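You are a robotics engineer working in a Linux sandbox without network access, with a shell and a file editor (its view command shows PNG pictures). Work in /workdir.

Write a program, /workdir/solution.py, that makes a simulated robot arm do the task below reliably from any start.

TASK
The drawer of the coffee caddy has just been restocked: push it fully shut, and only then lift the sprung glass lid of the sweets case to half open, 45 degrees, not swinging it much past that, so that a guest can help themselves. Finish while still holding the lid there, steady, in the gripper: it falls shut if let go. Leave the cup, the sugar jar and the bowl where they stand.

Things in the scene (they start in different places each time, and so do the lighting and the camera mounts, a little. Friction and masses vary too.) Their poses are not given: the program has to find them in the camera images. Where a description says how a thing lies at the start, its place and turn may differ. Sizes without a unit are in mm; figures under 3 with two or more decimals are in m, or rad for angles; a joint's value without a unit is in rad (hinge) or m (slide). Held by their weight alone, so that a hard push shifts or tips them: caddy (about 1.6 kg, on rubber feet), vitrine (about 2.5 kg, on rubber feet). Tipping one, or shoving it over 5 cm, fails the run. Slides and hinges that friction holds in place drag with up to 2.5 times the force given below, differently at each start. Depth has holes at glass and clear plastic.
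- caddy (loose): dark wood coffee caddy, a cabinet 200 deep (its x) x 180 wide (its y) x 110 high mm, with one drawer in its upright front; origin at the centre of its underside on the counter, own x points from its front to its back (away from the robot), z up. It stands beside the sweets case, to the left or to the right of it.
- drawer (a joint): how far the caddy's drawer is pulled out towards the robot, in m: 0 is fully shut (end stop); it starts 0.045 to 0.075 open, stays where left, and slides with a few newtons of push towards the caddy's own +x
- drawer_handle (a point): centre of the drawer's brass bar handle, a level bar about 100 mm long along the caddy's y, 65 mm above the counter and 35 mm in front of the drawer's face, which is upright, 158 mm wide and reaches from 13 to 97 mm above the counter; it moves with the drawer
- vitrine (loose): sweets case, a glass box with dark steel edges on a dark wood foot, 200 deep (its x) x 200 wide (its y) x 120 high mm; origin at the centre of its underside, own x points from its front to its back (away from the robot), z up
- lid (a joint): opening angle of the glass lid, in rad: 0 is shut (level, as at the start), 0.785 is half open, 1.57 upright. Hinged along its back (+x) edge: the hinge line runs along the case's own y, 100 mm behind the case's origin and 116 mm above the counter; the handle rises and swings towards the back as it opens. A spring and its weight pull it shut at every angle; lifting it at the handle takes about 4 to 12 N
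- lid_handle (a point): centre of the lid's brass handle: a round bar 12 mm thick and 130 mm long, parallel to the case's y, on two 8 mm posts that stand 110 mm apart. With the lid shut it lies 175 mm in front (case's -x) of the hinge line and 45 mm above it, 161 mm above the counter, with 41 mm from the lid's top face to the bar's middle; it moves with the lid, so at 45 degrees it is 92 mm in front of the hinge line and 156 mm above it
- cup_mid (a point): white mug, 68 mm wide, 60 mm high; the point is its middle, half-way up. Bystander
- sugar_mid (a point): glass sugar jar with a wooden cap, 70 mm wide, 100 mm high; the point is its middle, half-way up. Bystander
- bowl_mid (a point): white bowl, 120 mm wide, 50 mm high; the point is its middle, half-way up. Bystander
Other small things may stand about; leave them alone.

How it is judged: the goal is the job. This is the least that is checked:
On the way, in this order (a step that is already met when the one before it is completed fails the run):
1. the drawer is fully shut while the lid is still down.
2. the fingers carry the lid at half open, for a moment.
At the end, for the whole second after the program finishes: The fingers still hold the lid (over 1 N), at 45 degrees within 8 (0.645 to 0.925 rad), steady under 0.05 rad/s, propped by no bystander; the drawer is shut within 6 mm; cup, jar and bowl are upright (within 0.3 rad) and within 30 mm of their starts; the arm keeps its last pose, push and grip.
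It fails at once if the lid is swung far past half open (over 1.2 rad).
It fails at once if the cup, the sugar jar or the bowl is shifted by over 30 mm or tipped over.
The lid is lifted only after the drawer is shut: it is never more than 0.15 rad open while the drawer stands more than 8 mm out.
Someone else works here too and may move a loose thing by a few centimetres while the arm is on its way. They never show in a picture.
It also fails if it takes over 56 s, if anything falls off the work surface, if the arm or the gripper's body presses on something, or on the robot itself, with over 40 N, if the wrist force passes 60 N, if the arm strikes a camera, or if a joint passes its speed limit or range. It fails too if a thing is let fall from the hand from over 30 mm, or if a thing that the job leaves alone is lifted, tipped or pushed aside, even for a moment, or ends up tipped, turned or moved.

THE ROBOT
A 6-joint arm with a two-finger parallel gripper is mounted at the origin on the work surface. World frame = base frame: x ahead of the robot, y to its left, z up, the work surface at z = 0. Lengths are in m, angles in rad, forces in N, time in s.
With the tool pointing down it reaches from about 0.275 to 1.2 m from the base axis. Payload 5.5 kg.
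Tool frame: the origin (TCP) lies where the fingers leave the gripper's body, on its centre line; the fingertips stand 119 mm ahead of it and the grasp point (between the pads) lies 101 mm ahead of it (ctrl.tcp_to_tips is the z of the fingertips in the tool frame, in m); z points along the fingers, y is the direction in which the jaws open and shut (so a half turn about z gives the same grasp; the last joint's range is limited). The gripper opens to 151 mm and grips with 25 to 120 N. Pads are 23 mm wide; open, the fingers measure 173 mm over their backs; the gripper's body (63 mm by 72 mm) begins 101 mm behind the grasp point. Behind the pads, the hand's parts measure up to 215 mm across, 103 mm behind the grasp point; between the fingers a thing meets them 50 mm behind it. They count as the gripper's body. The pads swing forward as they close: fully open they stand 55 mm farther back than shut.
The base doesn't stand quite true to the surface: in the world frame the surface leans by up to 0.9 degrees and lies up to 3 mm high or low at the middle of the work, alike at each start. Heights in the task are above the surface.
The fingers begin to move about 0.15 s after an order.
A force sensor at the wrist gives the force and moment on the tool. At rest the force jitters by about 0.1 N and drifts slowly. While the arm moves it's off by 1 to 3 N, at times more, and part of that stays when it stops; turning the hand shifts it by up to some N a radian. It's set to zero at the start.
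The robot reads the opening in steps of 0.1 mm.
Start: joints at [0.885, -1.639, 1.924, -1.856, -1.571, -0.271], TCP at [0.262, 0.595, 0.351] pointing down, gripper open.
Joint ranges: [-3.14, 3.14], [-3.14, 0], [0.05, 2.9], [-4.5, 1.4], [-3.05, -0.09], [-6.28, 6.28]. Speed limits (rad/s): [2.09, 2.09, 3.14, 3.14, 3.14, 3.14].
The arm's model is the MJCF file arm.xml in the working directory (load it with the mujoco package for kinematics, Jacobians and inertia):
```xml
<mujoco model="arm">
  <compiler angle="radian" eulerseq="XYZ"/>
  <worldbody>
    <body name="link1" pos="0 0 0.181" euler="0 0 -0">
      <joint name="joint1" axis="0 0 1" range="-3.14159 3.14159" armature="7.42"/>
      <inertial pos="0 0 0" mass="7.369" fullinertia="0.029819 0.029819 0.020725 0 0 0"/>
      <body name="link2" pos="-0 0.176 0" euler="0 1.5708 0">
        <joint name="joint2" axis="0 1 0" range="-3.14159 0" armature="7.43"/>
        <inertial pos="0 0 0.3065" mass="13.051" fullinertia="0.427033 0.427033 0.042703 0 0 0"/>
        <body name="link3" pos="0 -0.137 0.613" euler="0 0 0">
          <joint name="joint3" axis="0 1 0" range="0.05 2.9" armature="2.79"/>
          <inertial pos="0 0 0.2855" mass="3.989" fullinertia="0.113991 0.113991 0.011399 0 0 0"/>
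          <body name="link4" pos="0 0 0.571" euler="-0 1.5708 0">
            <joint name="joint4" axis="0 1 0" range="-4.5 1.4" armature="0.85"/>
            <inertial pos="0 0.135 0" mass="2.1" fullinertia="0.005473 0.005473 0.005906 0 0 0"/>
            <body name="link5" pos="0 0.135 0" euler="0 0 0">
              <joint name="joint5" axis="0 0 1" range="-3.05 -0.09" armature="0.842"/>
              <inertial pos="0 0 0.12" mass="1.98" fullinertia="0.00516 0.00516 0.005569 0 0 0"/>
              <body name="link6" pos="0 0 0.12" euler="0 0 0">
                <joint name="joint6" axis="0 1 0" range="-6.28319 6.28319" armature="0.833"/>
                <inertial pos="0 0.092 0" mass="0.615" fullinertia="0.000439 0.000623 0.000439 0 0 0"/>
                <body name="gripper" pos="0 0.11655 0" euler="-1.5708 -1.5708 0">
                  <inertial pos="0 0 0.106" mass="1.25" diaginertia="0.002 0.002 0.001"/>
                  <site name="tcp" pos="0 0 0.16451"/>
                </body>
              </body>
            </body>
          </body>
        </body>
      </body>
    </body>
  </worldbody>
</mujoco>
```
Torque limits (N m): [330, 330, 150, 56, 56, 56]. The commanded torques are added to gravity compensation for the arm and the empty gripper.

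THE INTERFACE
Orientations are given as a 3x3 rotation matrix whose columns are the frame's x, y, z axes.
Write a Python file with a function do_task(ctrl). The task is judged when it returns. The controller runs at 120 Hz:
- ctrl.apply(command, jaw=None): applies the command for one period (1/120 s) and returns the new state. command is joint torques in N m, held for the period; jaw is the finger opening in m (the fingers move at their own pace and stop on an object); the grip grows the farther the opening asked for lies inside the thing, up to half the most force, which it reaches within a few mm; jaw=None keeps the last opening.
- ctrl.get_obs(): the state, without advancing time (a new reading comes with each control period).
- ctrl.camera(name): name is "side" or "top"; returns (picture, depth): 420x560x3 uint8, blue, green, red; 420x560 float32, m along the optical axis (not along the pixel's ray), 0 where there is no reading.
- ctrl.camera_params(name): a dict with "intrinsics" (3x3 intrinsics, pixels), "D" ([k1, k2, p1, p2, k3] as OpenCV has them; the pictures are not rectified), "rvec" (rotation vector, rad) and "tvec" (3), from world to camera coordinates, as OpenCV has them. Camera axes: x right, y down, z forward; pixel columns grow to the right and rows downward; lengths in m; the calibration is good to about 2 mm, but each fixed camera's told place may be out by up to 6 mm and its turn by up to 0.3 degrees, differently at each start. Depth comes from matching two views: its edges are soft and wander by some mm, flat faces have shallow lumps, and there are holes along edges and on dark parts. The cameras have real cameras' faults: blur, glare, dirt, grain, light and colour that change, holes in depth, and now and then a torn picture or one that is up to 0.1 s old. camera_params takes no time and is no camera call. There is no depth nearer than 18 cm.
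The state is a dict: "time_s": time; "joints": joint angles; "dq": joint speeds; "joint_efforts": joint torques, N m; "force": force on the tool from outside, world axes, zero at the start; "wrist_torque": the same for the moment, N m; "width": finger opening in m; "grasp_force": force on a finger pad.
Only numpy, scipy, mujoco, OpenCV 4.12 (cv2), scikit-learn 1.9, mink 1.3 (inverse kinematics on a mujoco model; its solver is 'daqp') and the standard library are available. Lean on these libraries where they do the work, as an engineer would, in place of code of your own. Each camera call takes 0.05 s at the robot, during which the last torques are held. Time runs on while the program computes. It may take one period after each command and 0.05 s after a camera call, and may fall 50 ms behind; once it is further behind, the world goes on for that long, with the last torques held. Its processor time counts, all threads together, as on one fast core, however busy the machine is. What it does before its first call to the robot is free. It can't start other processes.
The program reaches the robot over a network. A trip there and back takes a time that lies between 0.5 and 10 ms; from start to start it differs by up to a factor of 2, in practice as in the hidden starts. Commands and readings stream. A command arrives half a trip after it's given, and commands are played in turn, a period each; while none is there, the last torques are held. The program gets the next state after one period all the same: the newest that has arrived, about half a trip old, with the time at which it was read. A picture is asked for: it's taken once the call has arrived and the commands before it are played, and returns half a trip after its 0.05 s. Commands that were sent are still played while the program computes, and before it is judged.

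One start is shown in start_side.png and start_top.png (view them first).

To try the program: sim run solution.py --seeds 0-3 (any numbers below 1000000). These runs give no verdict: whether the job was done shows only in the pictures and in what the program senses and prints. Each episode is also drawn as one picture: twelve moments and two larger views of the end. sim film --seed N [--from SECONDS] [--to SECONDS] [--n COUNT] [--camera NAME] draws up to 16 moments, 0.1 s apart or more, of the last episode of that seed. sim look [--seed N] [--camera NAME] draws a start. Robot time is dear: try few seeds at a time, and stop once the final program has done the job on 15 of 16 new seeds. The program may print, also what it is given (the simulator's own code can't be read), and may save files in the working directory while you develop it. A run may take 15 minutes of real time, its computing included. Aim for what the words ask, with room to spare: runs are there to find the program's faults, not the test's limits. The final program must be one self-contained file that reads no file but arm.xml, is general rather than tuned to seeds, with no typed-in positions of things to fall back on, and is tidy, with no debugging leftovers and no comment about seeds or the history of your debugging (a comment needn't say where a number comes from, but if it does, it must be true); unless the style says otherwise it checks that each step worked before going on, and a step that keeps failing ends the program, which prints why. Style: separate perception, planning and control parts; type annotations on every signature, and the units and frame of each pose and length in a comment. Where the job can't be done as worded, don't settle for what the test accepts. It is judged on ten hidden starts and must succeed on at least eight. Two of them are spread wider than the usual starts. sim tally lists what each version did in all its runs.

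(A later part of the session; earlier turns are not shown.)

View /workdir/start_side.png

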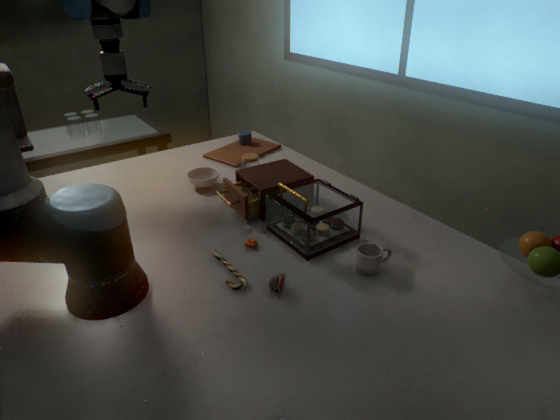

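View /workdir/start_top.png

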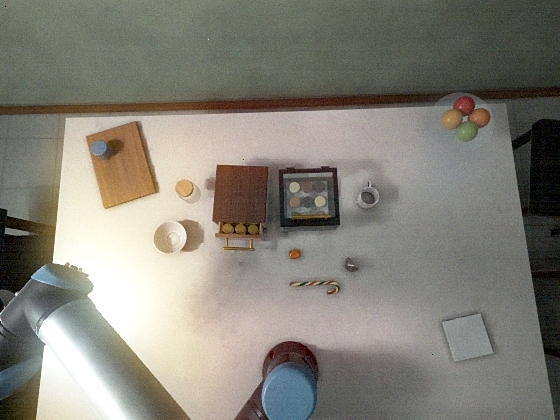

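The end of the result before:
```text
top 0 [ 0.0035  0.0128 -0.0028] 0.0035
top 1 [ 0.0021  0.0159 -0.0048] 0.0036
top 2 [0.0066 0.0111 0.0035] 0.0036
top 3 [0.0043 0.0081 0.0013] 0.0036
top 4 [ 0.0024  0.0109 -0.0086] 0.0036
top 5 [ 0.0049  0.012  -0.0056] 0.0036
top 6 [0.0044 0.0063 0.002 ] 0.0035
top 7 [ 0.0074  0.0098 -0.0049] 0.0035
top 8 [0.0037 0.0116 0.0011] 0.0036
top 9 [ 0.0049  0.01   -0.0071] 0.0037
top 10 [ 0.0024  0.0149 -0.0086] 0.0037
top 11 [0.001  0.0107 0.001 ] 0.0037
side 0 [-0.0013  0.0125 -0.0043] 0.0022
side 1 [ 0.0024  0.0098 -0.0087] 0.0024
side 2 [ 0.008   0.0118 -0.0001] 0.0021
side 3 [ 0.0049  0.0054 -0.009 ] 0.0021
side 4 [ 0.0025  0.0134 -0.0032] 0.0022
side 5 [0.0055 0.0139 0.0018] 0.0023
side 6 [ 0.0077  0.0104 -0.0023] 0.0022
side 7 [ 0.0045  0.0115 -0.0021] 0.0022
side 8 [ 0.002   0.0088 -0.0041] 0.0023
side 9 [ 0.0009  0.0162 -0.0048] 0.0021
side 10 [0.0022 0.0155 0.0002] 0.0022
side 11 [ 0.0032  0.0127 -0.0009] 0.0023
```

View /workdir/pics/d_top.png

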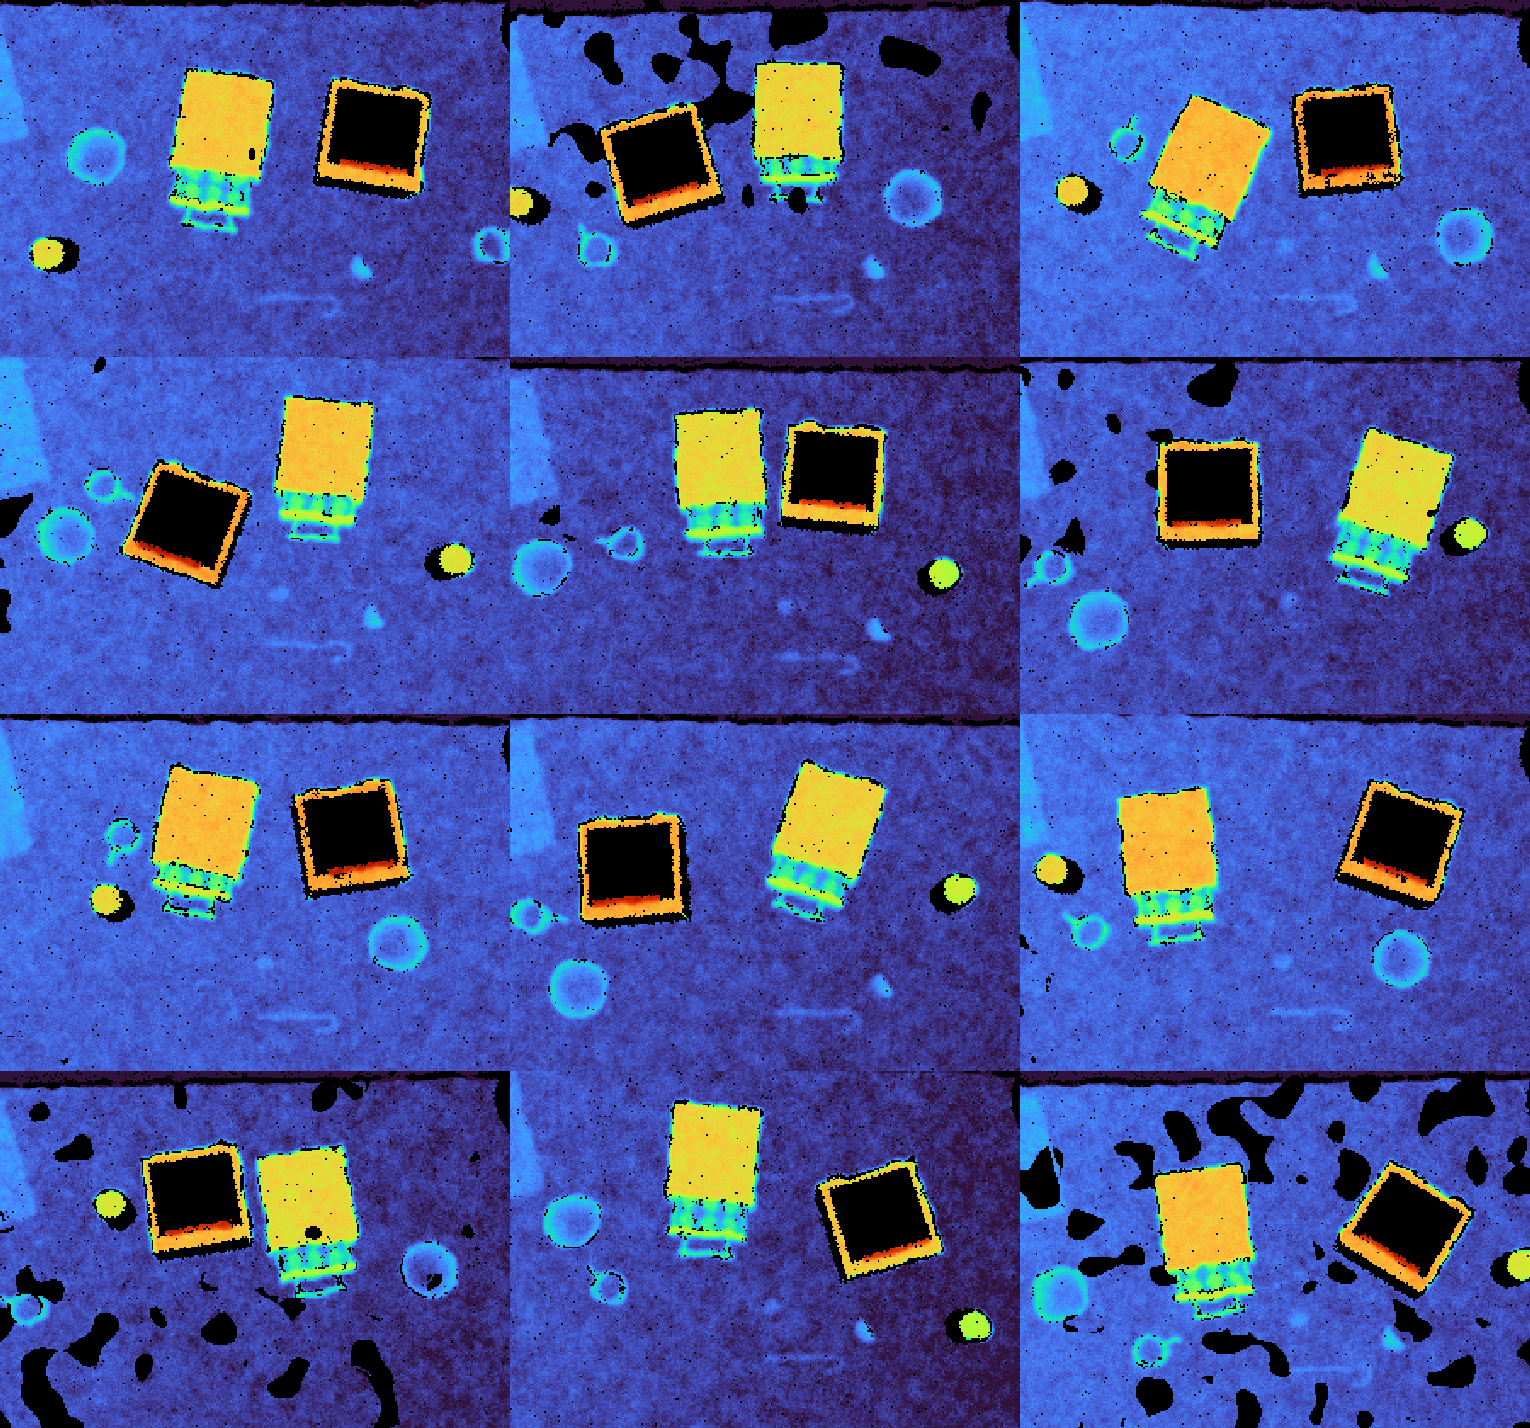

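```bash
cd /workdir; cat > v3.py <<'E'
import pickle,cv2,numpy as np
ims=[]
for s in (0,3,8):
    d=pickle.load(open(f'data/s{s}.pkl','rb'))
    t=np.mean([x[0] for x in d['top']],0).astype('u1'); sd=np.mean([x[0] for x in d['side']],0).astype('u1')
    ims.append(np.hstack([cv2.resize(t[140:270,180:390],None,fx=4,fy=4,interpolation=cv2.INTER_CUBIC),cv2.resize(sd[155:285,210:430],None,fx=4,fy=4,interpolation=cv2.INTER_CUBIC)]))
cv2.imwrite('pics/z.png',np.vstack(ims))
E
python v3.py
```

View /workdir/pics/d_side.png

View /workdir/pics/z.png

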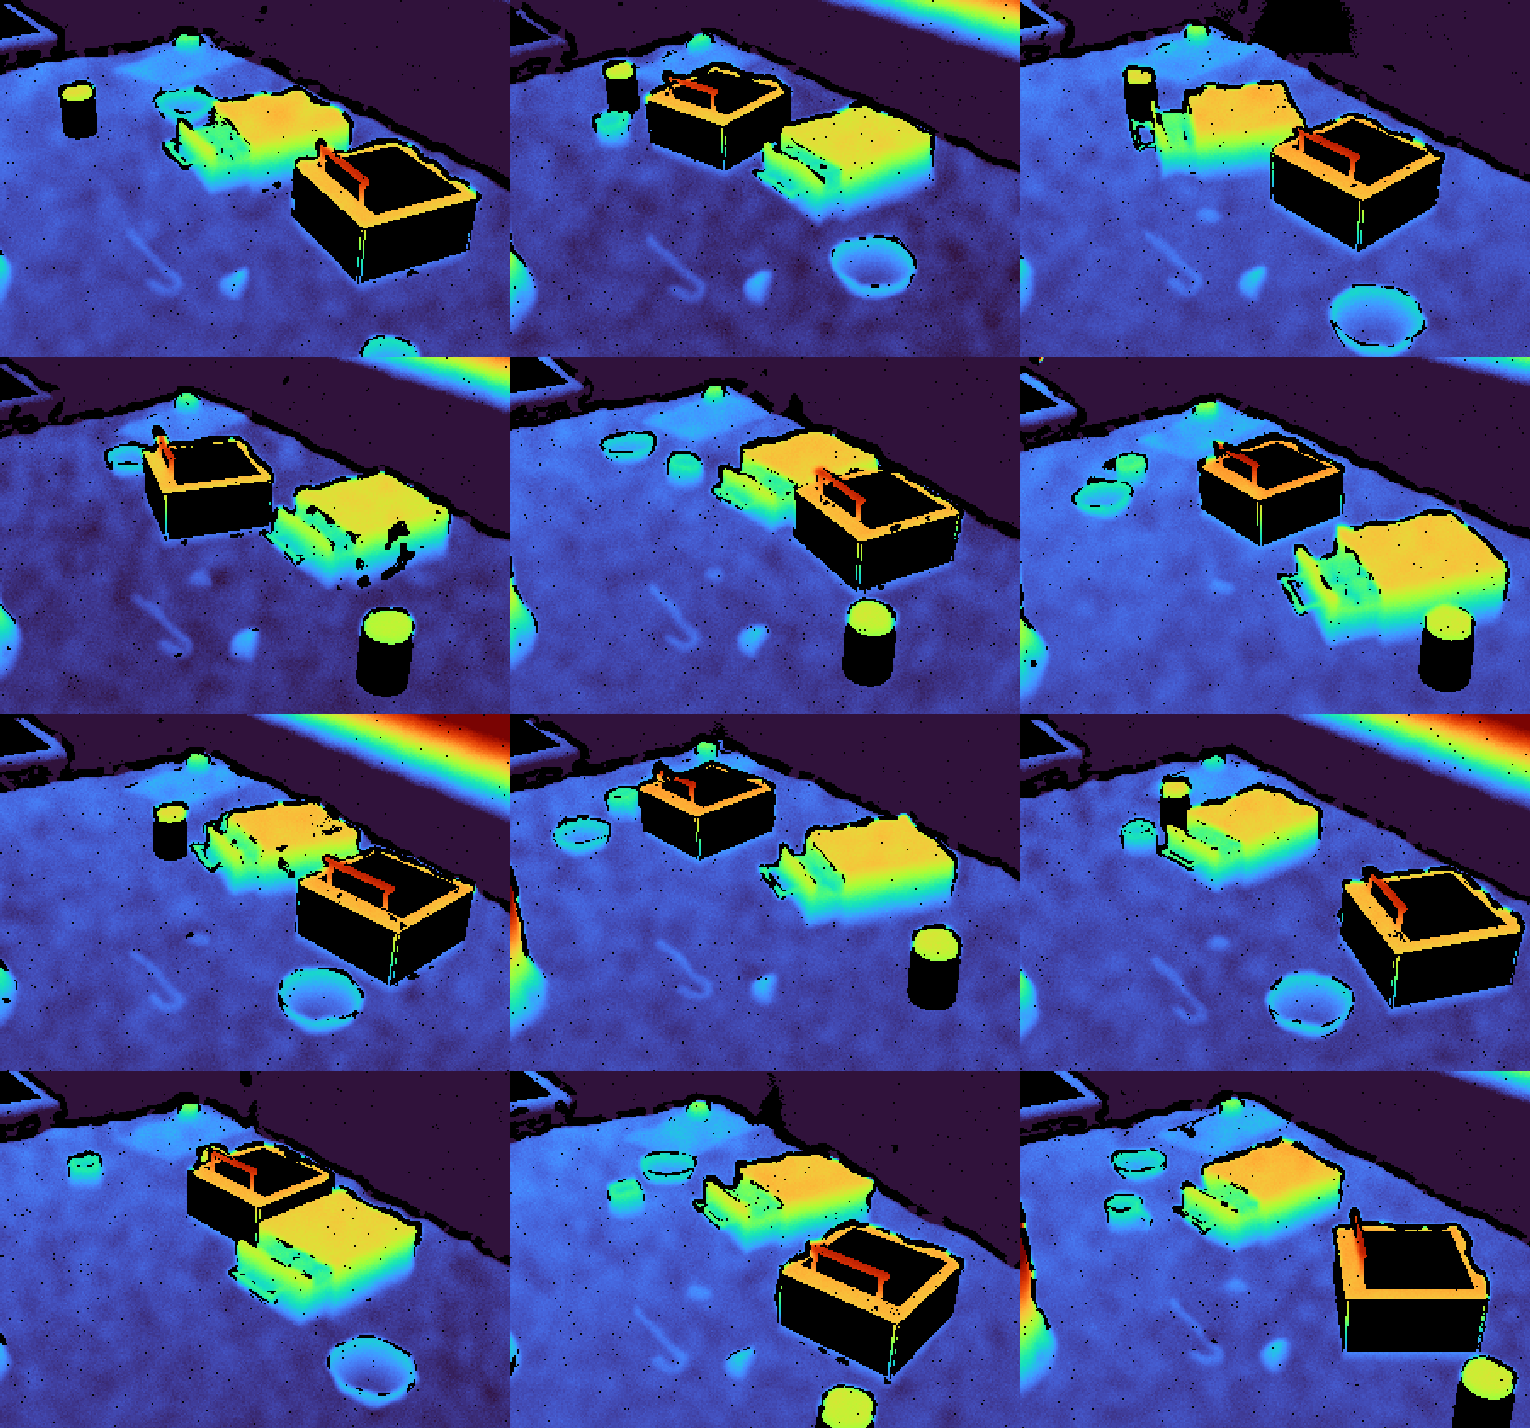

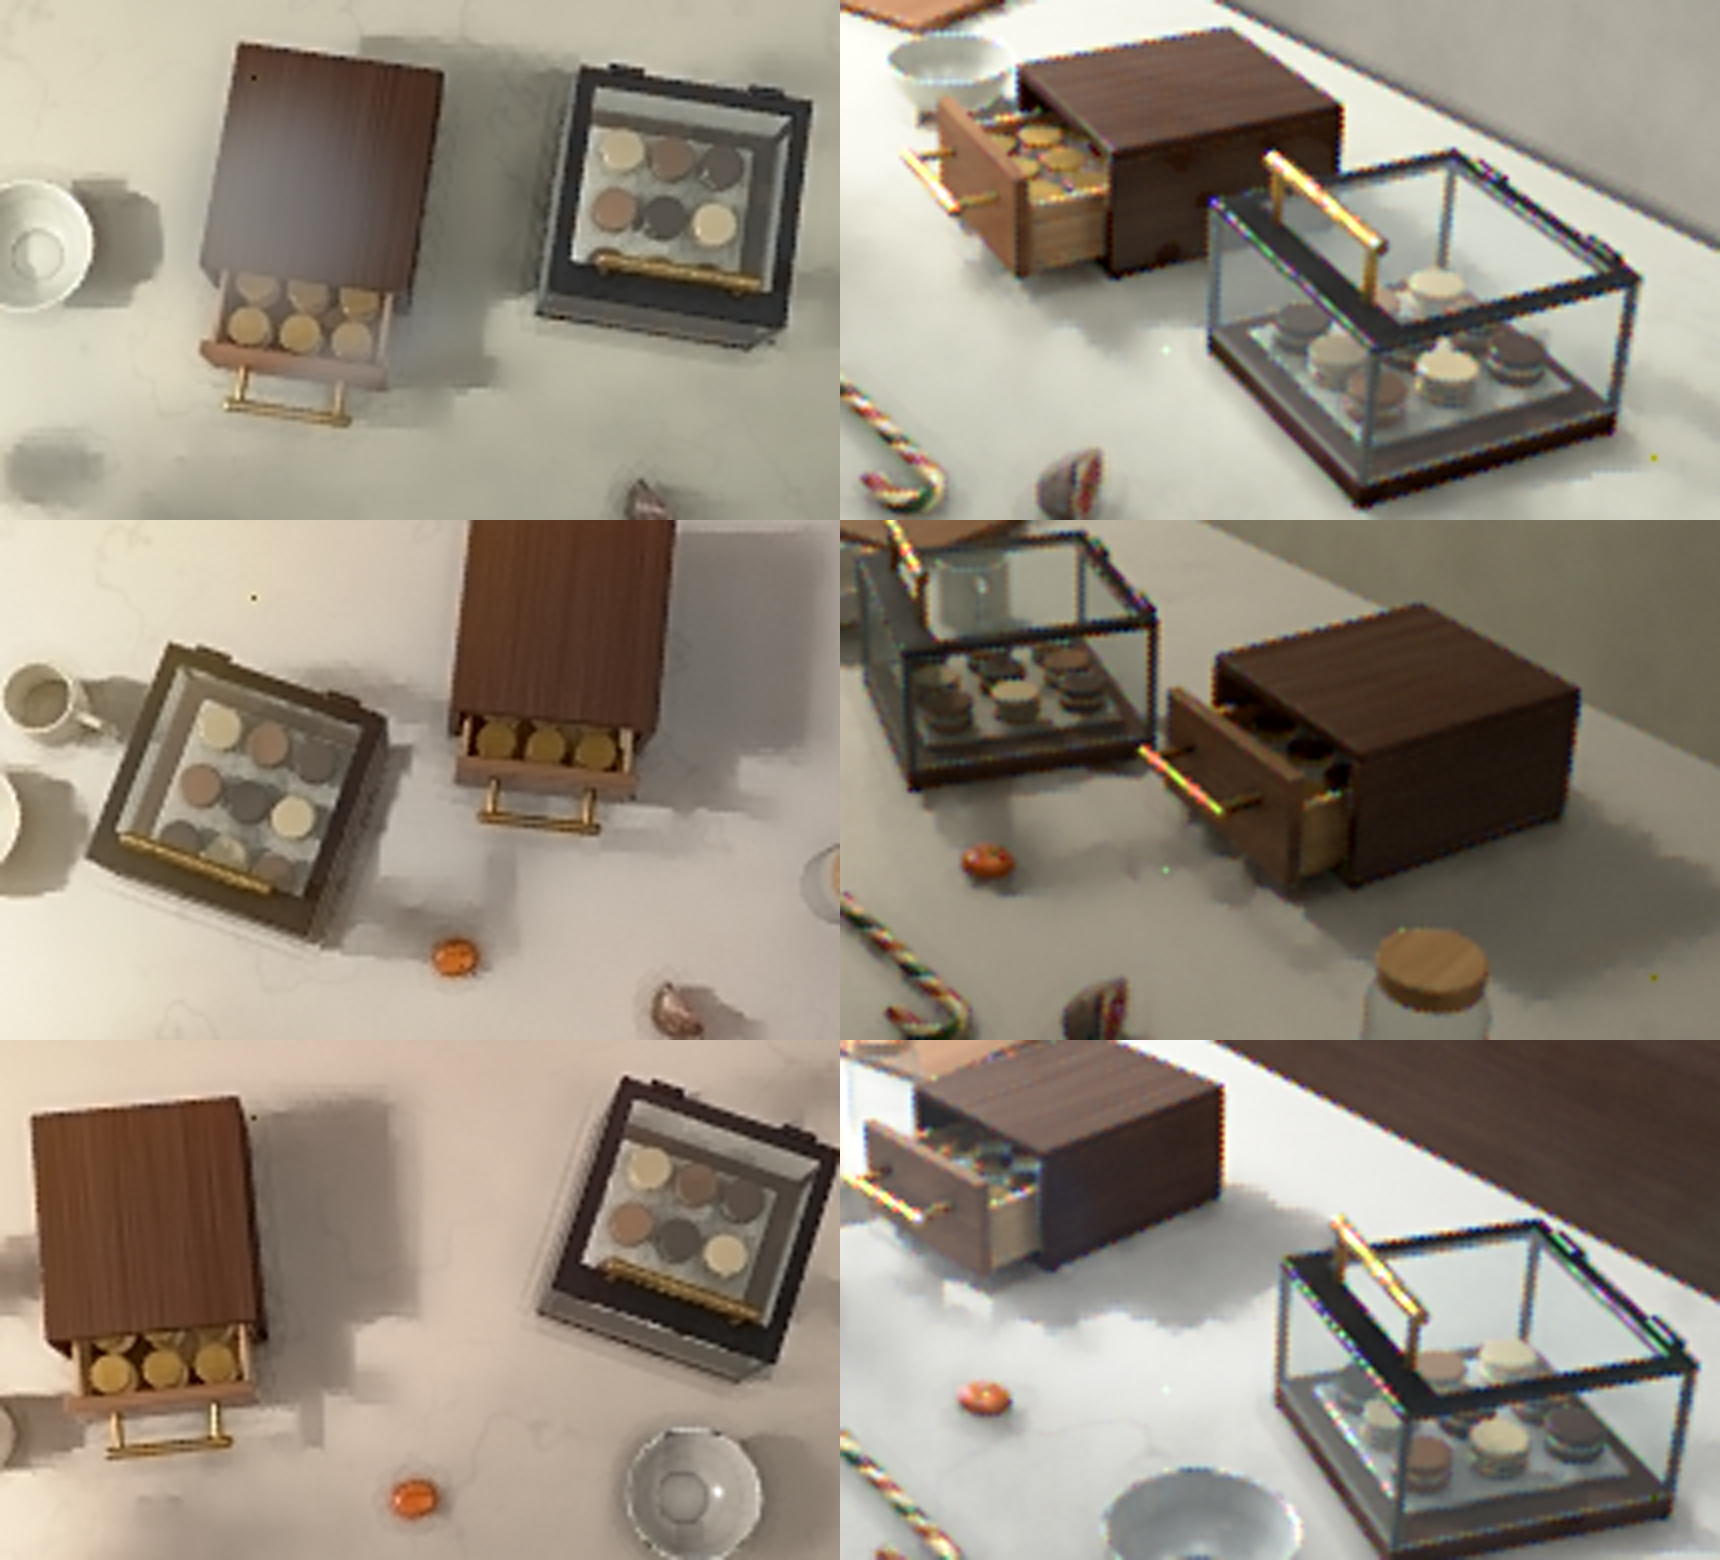

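```bash
cd /workdir; cat > perc.py <<'E'
"""Shut the coffee caddy's drawer, then hold the sweets case's lid half open.

Lengths are in m, angles in rad, forces in N and times in s throughout.
Frames: "world" is the robot's base frame; "counter" is the world frame tilted
and shifted so that the work surface is z = 0; a thing's "own" frame has its
origin at the centre of its underside, x from its front to its back and z up.
"""
from __future__ import annotations

from dataclasses import dataclass, replace
from pathlib import Path
from typing import Any, Callable

import cv2
import mink
import mujoco
import numpy as np
from scipy.optimize import least_squares
from scipy.spatial.transform import Rotation

Array = np.ndarray


class StepFailed(Exception):
    """A step did not work; the message says why."""


def rigid(position: Any = (0, 0, 0), rotvec: Any = (0, 0, 0)) -> Array:
    """4x4 pose from a position (m) and a rotation vector (rad) in the parent frame."""
    pose = np.eye(4)
    pose[:3, :3] = cv2.Rodrigues(np.asarray(rotvec, float))[0]
    pose[:3, 3] = position
    return pose


def transform(pose: Array, points: Array) -> Array:
    """Points (m) of a 4x4 pose's own frame, expressed in its parent frame."""
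    return points @ pose[:3, :3].T + pose[:3, 3]


# ---------------------------------------------------------------- the things

Box = tuple[float, float, float, float, float, float]  # x0, x1, y0, y1, z0, z1: m, own frame

DRAWER_FACE_X = -0.100  # m, caddy's frame, drawer shut
DRAWER_BAR = np.array([DRAWER_FACE_X - 0.035, 0.0, 0.065])  # m, caddy's frame, drawer shut
HINGE = np.array([0.100, 0.0, 0.116])  # m, case's frame
LID_BAR = np.array([-0.075, 0.0, 0.161])  # m, case's frame, lid shut
HALF_OPEN = np.pi / 4  # rad


def drawer_motion(opening: float) -> Array:
    """Displacement (4x4, caddy's frame) of the drawer when it is `opening` m out."""
    return rigid((-opening, 0, 0))


def lid_motion(angle: float) -> Array:
    """Displacement (4x4, case's frame) of the lid when it is `angle` rad open."""
    return rigid(HINGE, (0, angle, 0)) @ rigid(-HINGE)


@dataclass(frozen=True)
class Shape:
    """The parts of a thing that give depth readings."""
    name: str
    fixed: tuple[Box, ...]
    moving: tuple[Box, ...]  # with the joint at zero
    motion: Callable[[float], Array]
    joint_starts: tuple[float, ...]  # joint values (m or rad) from which a fit may set out
    footprint: tuple[tuple[Box, float], ...]  # regions filled (weight > 0) or empty (< 0)


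CADDY = Shape(
    "caddy",
    fixed=((-0.100, 0.100, -0.090, 0.090, 0.0, 0.110),),
    moving=((DRAWER_FACE_X, DRAWER_FACE_X + 0.012, -0.079, 0.079, 0.013, 0.097),
            (DRAWER_FACE_X + 0.012, 0.0, -0.075, 0.075, 0.015, 0.060),
            (DRAWER_BAR[0] - 0.005, DRAWER_BAR[0] + 0.005, -0.050, 0.050, 0.060, 0.070)),
    motion=drawer_motion,
    joint_starts=tuple(np.arange(0.0, 0.1, 0.005)),
    footprint=(((-0.115, 0.115, -0.105, 0.105, 0.098, 0.135), -1.0),
               ((-0.100, 0.100, -0.090, 0.090, 0.098, 0.135), 2.0),
               ((-0.150, -0.110, -0.075, 0.075, 0.040, 0.098), 1.0)))

CASE = Shape(
    "sweets case",
    fixed=(),
    moving=((-0.100, -0.068, -0.100, 0.100, 0.114, 0.120),
            (0.086, 0.100, -0.100, 0.100, 0.114, 0.120),
            (-0.100, 0.100, -0.100, -0.086, 0.114, 0.120),
            (-0.100, 0.100, 0.086, 0.100, 0.114, 0.120),
            (-0.081, -0.069, -0.065, 0.065, 0.155, 0.167)),
    motion=lid_motion,
    joint_starts=(0.0,),
    footprint=(((-0.115, 0.115, -0.115, 0.115, 0.098, 0.135), -1.0),
               ((-0.102, 0.102, -0.102, 0.102, 0.098, 0.135), 2.0),
               ((-0.065, 0.082, -0.082, 0.082, 0.098, 0.135), -2.0),
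               ((-0.085, -0.065, -0.065, 0.065, 0.145, 0.175), 2.0)))


@dataclass(frozen=True)
class Sighting:
    """Where a thing stands and how far its joint is open."""
    x: float  # m, counter frame
    y: float  # m, counter frame
    yaw: float  # rad, about the counter's z
    joint: float = 0.0  # m (drawer) or rad (lid)

    def pose(self) -> Array:
        """The thing's own frame in the counter frame (4x4, m)."""
        return rigid((self.x, self.y, 0), (0, 0, self.yaw))


# ---------------------------------------------------------------- perception

AREA_LOW = np.array([0.20, -0.75])  # m, counter x and y: the area searched
AREA_HIGH = np.array([1.20, 0.75])
CELL = 0.005  # m, grid of the coarse search
STAMP_HALF = 36  # cells from a template's centre to its edge


def box_distance(points: Array, boxes: tuple[Box, ...]) -> Array:
    """Signed distance (m) from points to the union of boxes, all in one frame."""
    distance = np.full(len(points), np.inf)
    for box in boxes:
        x, y, z = (np.maximum(box[2 * i] - points[:, i], points[:, i] - box[2 * i + 1])
                   for i in range(3))
        outside = np.sqrt(sum(np.maximum(d, 0) ** 2 for d in (x, y, z)))
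        distance = np.minimum(distance, outside + np.minimum(np.maximum(np.maximum(x, y), z), 0))
    return distance


def shape_distance(points: Array, shape: Shape, at: Sighting) -> Array:
    """Signed distance (m) from points (counter frame) to a thing's surface."""
    own = transform(np.linalg.inv(at.pose()), points)
    moved_back = transform(shape.motion(-at.joint), own)
    return np.minimum(box_distance(own, shape.fixed), box_distance(moved_back, shape.moving))


def coarse_search(points: Array, shape: Shape, low: Array, high: Array, yaws: Array) -> Sighting:
    """Best footprint match with the origin between `low` and `high` (m, counter frame)."""
    corner = low - STAMP_HALF * CELL
    size = np.round((high - low) / CELL).astype(int) + 2 * STAMP_HALF + 1
    cells = np.round((points[:, :2] - corner) / CELL).astype(int)
    inside = np.all((cells >= 0) & (cells < size), axis=1)
    bands = {box[4:] for box, _ in shape.footprint}
    filled = {}
    for band in bands:
        filled[band] = np.zeros(size, np.float32)
        filled[band][tuple(cells[inside & (points[:, 2] > band[0]) & (points[:, 2] < band[1])].T)] = 1
    u, v = np.mgrid[-STAMP_HALF:STAMP_HALF + 1, -STAMP_HALF:STAMP_HALF + 1] * CELL
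    matches = []
    for yaw in yaws:
        x, y = np.cos(yaw) * u + np.sin(yaw) * v, np.cos(yaw) * v - np.sin(yaw) * u
        stamps = {band: np.zeros(u.shape, np.float32) for band in bands}
        for box, weight in shape.footprint:
            stamps[box[4:]][(x > box[0]) & (x < box[1]) & (y > box[2]) & (y < box[3])] += weight
        score = sum(cv2.matchTemplate(filled[b], stamps[b], cv2.TM_CCORR) for b in bands)
        best = np.array(np.unravel_index(score.argmax(), score.shape))
        matches.append((score.max(), Sighting(*(low + best * CELL), yaw)))
    return max(matches, key=lambda match: match[0])[1]


def refine(points: Array, shape: Shape, guess: Sighting, free: tuple[str, ...]) -> Sighting:
    """Robust fit of the `free` fields of a sighting to points (m, counter frame)."""
    near = points[np.abs(shape_distance(points, shape, guess)) < 0.02]
    if len(near) < 150:
        raise StepFailed(f"the {shape.name} is not in view")
    near = near[::1 + len(near) // 4000]

    def varied(change: Array) -> Sighting:
        return replace(guess, **{k: getattr(guess, k) + c for k, c in zip(free, change)})

    fit = least_squares(lambda change: shape_distance(near, shape, varied(change)),
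                        np.zeros(len(free)), loss="cauchy", f_scale=0.004, ftol=1e-4, max_nfev=25)
    return varied(fit.x)


def best_joint(points: Array, shape: Shape, at: Sighting, values: Any) -> Sighting:
    """The sighting with whichever joint value (m or rad) explains the most points."""
    near = points[np.hypot(points[:, 0] - at.x, points[:, 1] - at.y) < 0.26]
    near = near[::1 + len(near) // 3000]
    return max((replace(at, joint=value) for value in values),
               key=lambda s: np.exp(-(shape_distance(near, shape, s) / 0.005) ** 2).sum())


class Camera:
    """One fixed depth camera, giving points in the counter frame."""

    def __init__(self, ctrl: Any, name: str) -> None:
        self.ctrl, self.name = ctrl, name
        params = ctrl.camera_params(name)
        rows, cols = np.mgrid[:420, :560]
        pixels = np.stack([cols, rows], -1).reshape(-1, 1, 2).astype(np.float32)
        flat = cv2.undistortPoints(pixels, np.asarray(params["intrinsics"]), np.asarray(params["D"]))
        self.rays = np.c_[flat.reshape(-1, 2), np.ones(len(flat))]  # camera frame, unit depth
        # The camera's pose (m): in the world frame until level() puts it in the counter frame.
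        self.pose = np.linalg.inv(rigid(np.ravel(params["tvec"]), np.ravel(params["rvec"])))

    def depth(self) -> Array:
        """Median of three depth pictures (m, flattened), so that a torn one does no harm."""
        a, b, c = (self.ctrl.camera(self.name)[1].ravel() for _ in range(3))
        return np.maximum(np.minimum(a, b), np.minimum(np.maximum(a, b), c))

    def points(self, depth: Array, z_low: float, z_high: float) -> Array:
        """Readings in the search area between two heights (m, in the frame of self.pose)."""
        height = depth * (self.rays @ self.pose[2, :3]) + self.pose[2, 3]
        keep = (depth > 0) & (height > z_low) & (height < z_high)
        points = transform(self.pose, self.rays[keep] * depth[keep, None])
        return points[np.all((points[:, :2] > AREA_LOW) & (points[:, :2] < AREA_HIGH), axis=1)]

    def level(self, depth: Array) -> Array:
        """Fit the surface and move to the counter frame; returns the plane's (a, b, c).

        The plane is z = a x + b y + c (m, world frame).
        """
        points = self.points(depth, -0.03, 0.03)[::8]
        if len(points) < 500:
            raise StepFailed(f"the {self.name} camera does not see the counter")
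        terms = np.c_[points[:, :2], np.ones(len(points))]
        plane = least_squares(lambda p: terms @ p - points[:, 2], np.zeros(3), jac=lambda p: terms,
                              loss="cauchy", f_scale=0.004).x
        self.pose = np.linalg.inv(counter_pose(plane)) @ self.pose
        return plane


def counter_pose(plane: Array) -> Array:
    """The counter frame in the world frame (4x4, m) for the plane z = a x + b y + c."""
    return rigid((0, 0, plane[2]), (plane[1], -plane[0], 0))
E
cat > t1.py <<'E'
import pickle,time,sys
from perc import *
class Fake:
    def __init__(s,d): s.d=d; s.i=0
    def camera(s,n): s.i+=1; return s.d[n][s.i%4]
    def camera_params(s,n): return s.d[n+'_p']
acc={}
for s in range(12):
    f=Fake(pickle.load(open(f'data/s{s}.pkl','rb')))
    P={}
    for n in('top','side'):
        c=Camera(f,n);d=c.depth();pl=c.level(d);P[n]=c.points(d,.03,.2)
    for sh in(CADDY,CASE):
        t=time.process_time()
        g=coarse_search(P['top'],sh,AREA_LOW,AREA_HIGH,np.radians(np.arange(-70,71,5)));t1=time.process_time()
        g=best_joint(P['top'],sh,g,sh.joint_starts)
        fr=('x','y','yaw')+(('joint',) if sh is CADDY else ())
        a=refine(P['top'],sh,g,fr);t2=time.process_time();b=refine(P['side'],sh,a,fr);b=refine(P['side'],sh,b,fr)
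        print(s,sh.name[:5],'%.3f %.3f %5.1f %.4f'%(a.x,a.y,np.degrees(a.yaw),a.joint),' side-top %5.1f %5.1f %5.1f %5.1f'%((b.x-a.x)*1e3,(b.y-a.y)*1e3,np.degrees(b.yaw-a.yaw),(b.joint-a.joint)*1e3),'t %.2f %.2f'%(t1-t,t2-t1))
        for n,q in(('top',a),('side',b)):
            o=transform(np.linalg.inv(q.pose()),P[n]); acc.setdefault((sh.name,n),[]).append(o)
            if sh is CADDY: acc.setdefault(('dr',n),[]).append(o+[q.joint,0,0])
ims=[]
for k in sorted(acc):
    o=np.vstack(acc[k]);o=o[(abs(o[:,1])<.13)]
    h=np.histogram2d(o[:,1],o[:,0],bins=[260,400],range=[[-.13,.13],[-.25,.15]])[0]
    o=o[abs(o[:,1])<.03]
    h2=np.histogram2d(-o[:,2],o[:,0],bins=[180,400],range=[[-.2,-.02],[-.25,.15]])[0]
    im=cv2.cvtColor(np.clip(cv2.GaussianBlur(np.vstack([h,h2]),(0,0),.8)*90,0,255).astype('u1'),cv2.COLOR_GRAY2BGR)
    im[::1,::50,2]=160; im[30:260:50,:,2]=160; im[260::50,:,2]=160
    ims.append(cv2.resize(im,None,fx=1.4,fy=1.4))
cv2.imwrite('pics/acc.png',np.vstack([np.hstack(ims[0::2]),np.hstack(ims[1::2])]))
E
python t1.py
```

View /workdir/pics/acc.png

```text
0 caddy 0.644 0.061  -9.2 0.0751  side-top  -4.5  -5.6   0.2   5.3 t 0.39 0.02
0 sweet 0.611 -0.242  -9.3 0.0000  side-top  -7.6  -1.8  -0.4   0.0 t 0.11 0.01
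1 caddy 0.670 -0.062  -1.6 0.0483  side-top   9.1  -8.4   0.0   2.7 t 0.41 0.05
1 sweet 0.560 0.222  16.4 0.0000  side-top   7.9 -11.5  -0.5   0.0 t 0.14 0.01
2 caddy 0.574 0.131 -21.7 0.0622  side-top  -1.9   3.9  -1.0   1.8 t 0.40 0.02
2 sweet 0.615 -0.147   6.6 0.0000  side-top  -1.3   6.9   0.3   0.0 t 0.11 0.01
3 caddy 0.698 -0.119  -5.0 0.0532  side-top   4.8   7.3  -0.4   1.0 t 0.45 0.05
3 sweet 0.524 0.161 -17.8 0.0000  side-top   8.5   5.3   0.3   0.0 t 0.08 0.03
4 caddy 0.697 0.114   5.1 0.0658  side-top  -0.6  -1.2  -0.3  -1.2 t 0.43 0.04
4 sweet 0.656 -0.124  -5.1 0.0000  side-top  -0.5   1.2  -0.3   0.0 t 0.10 0.01
5 caddy 0.617 -0.252 -19.8 0.0787  side-top   2.3   1.9   0.2  -0.4 t 0.37 0.04
5 sweet 0.608 0.131   1.4 0.0000  side-top  -2.1   0.4  -0.2   0.0 t 0.11 0.02
6 caddy 0.678 0.098 -10.9 0.0499  side-top  14.0   5.9   0.1   6.5 t 0.40 0.04
6 sweet 0.646 -0.196   9.8 0.0000  side-top   6.4   6.5  -0.9   0.0 t 0.13 0.01
7 caddy 0.681 -0.108 -17.8 0.0626  side-top  -1.8   8.2   0.5   1.8 t 0.37 0.03
7 sweet 0.565 0.291   6.1 0.0000  side-top  -3.5   6.2  -0.0   0.0 t 0.08 0.01
8 caddy 0.624 0.211   6.8 0.0608  side-top   0.8  -6.2   1.3   5.0 t 0.46 0.04
8 sweet 0.630 -0.262 -17.6 0.0000  side-top   1.3  -6.1  -0.0   0.0 t 0.10 0.04
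9 caddy 0.645 -0.107   6.5 0.0611  side-top -10.4   6.3   1.0   2.0 t 0.37 0.04
9 sweet 0.646 0.123   7.8 0.0000  side-top -14.7   3.5  -0.7   0.0 t 0.09 0.01
10 caddy 0.707 0.108  -3.4 0.0748  side-top  -0.2   2.8  -0.6   3.5 t 0.38 0.03
10 sweet 0.574 -0.238  17.4 0.0000  side-top  -2.3   7.5  -0.8   0.0 t 0.09 0.01
11 caddy 0.592 0.167   7.9 0.0657  side-top  14.2   4.4   0.4  16.3 t 0.45 0.04
11 sweet 0.560 -0.243 -33.6 0.0000  side-top  14.4   0.3   0.1   0.0 t 0.16 0.02
```

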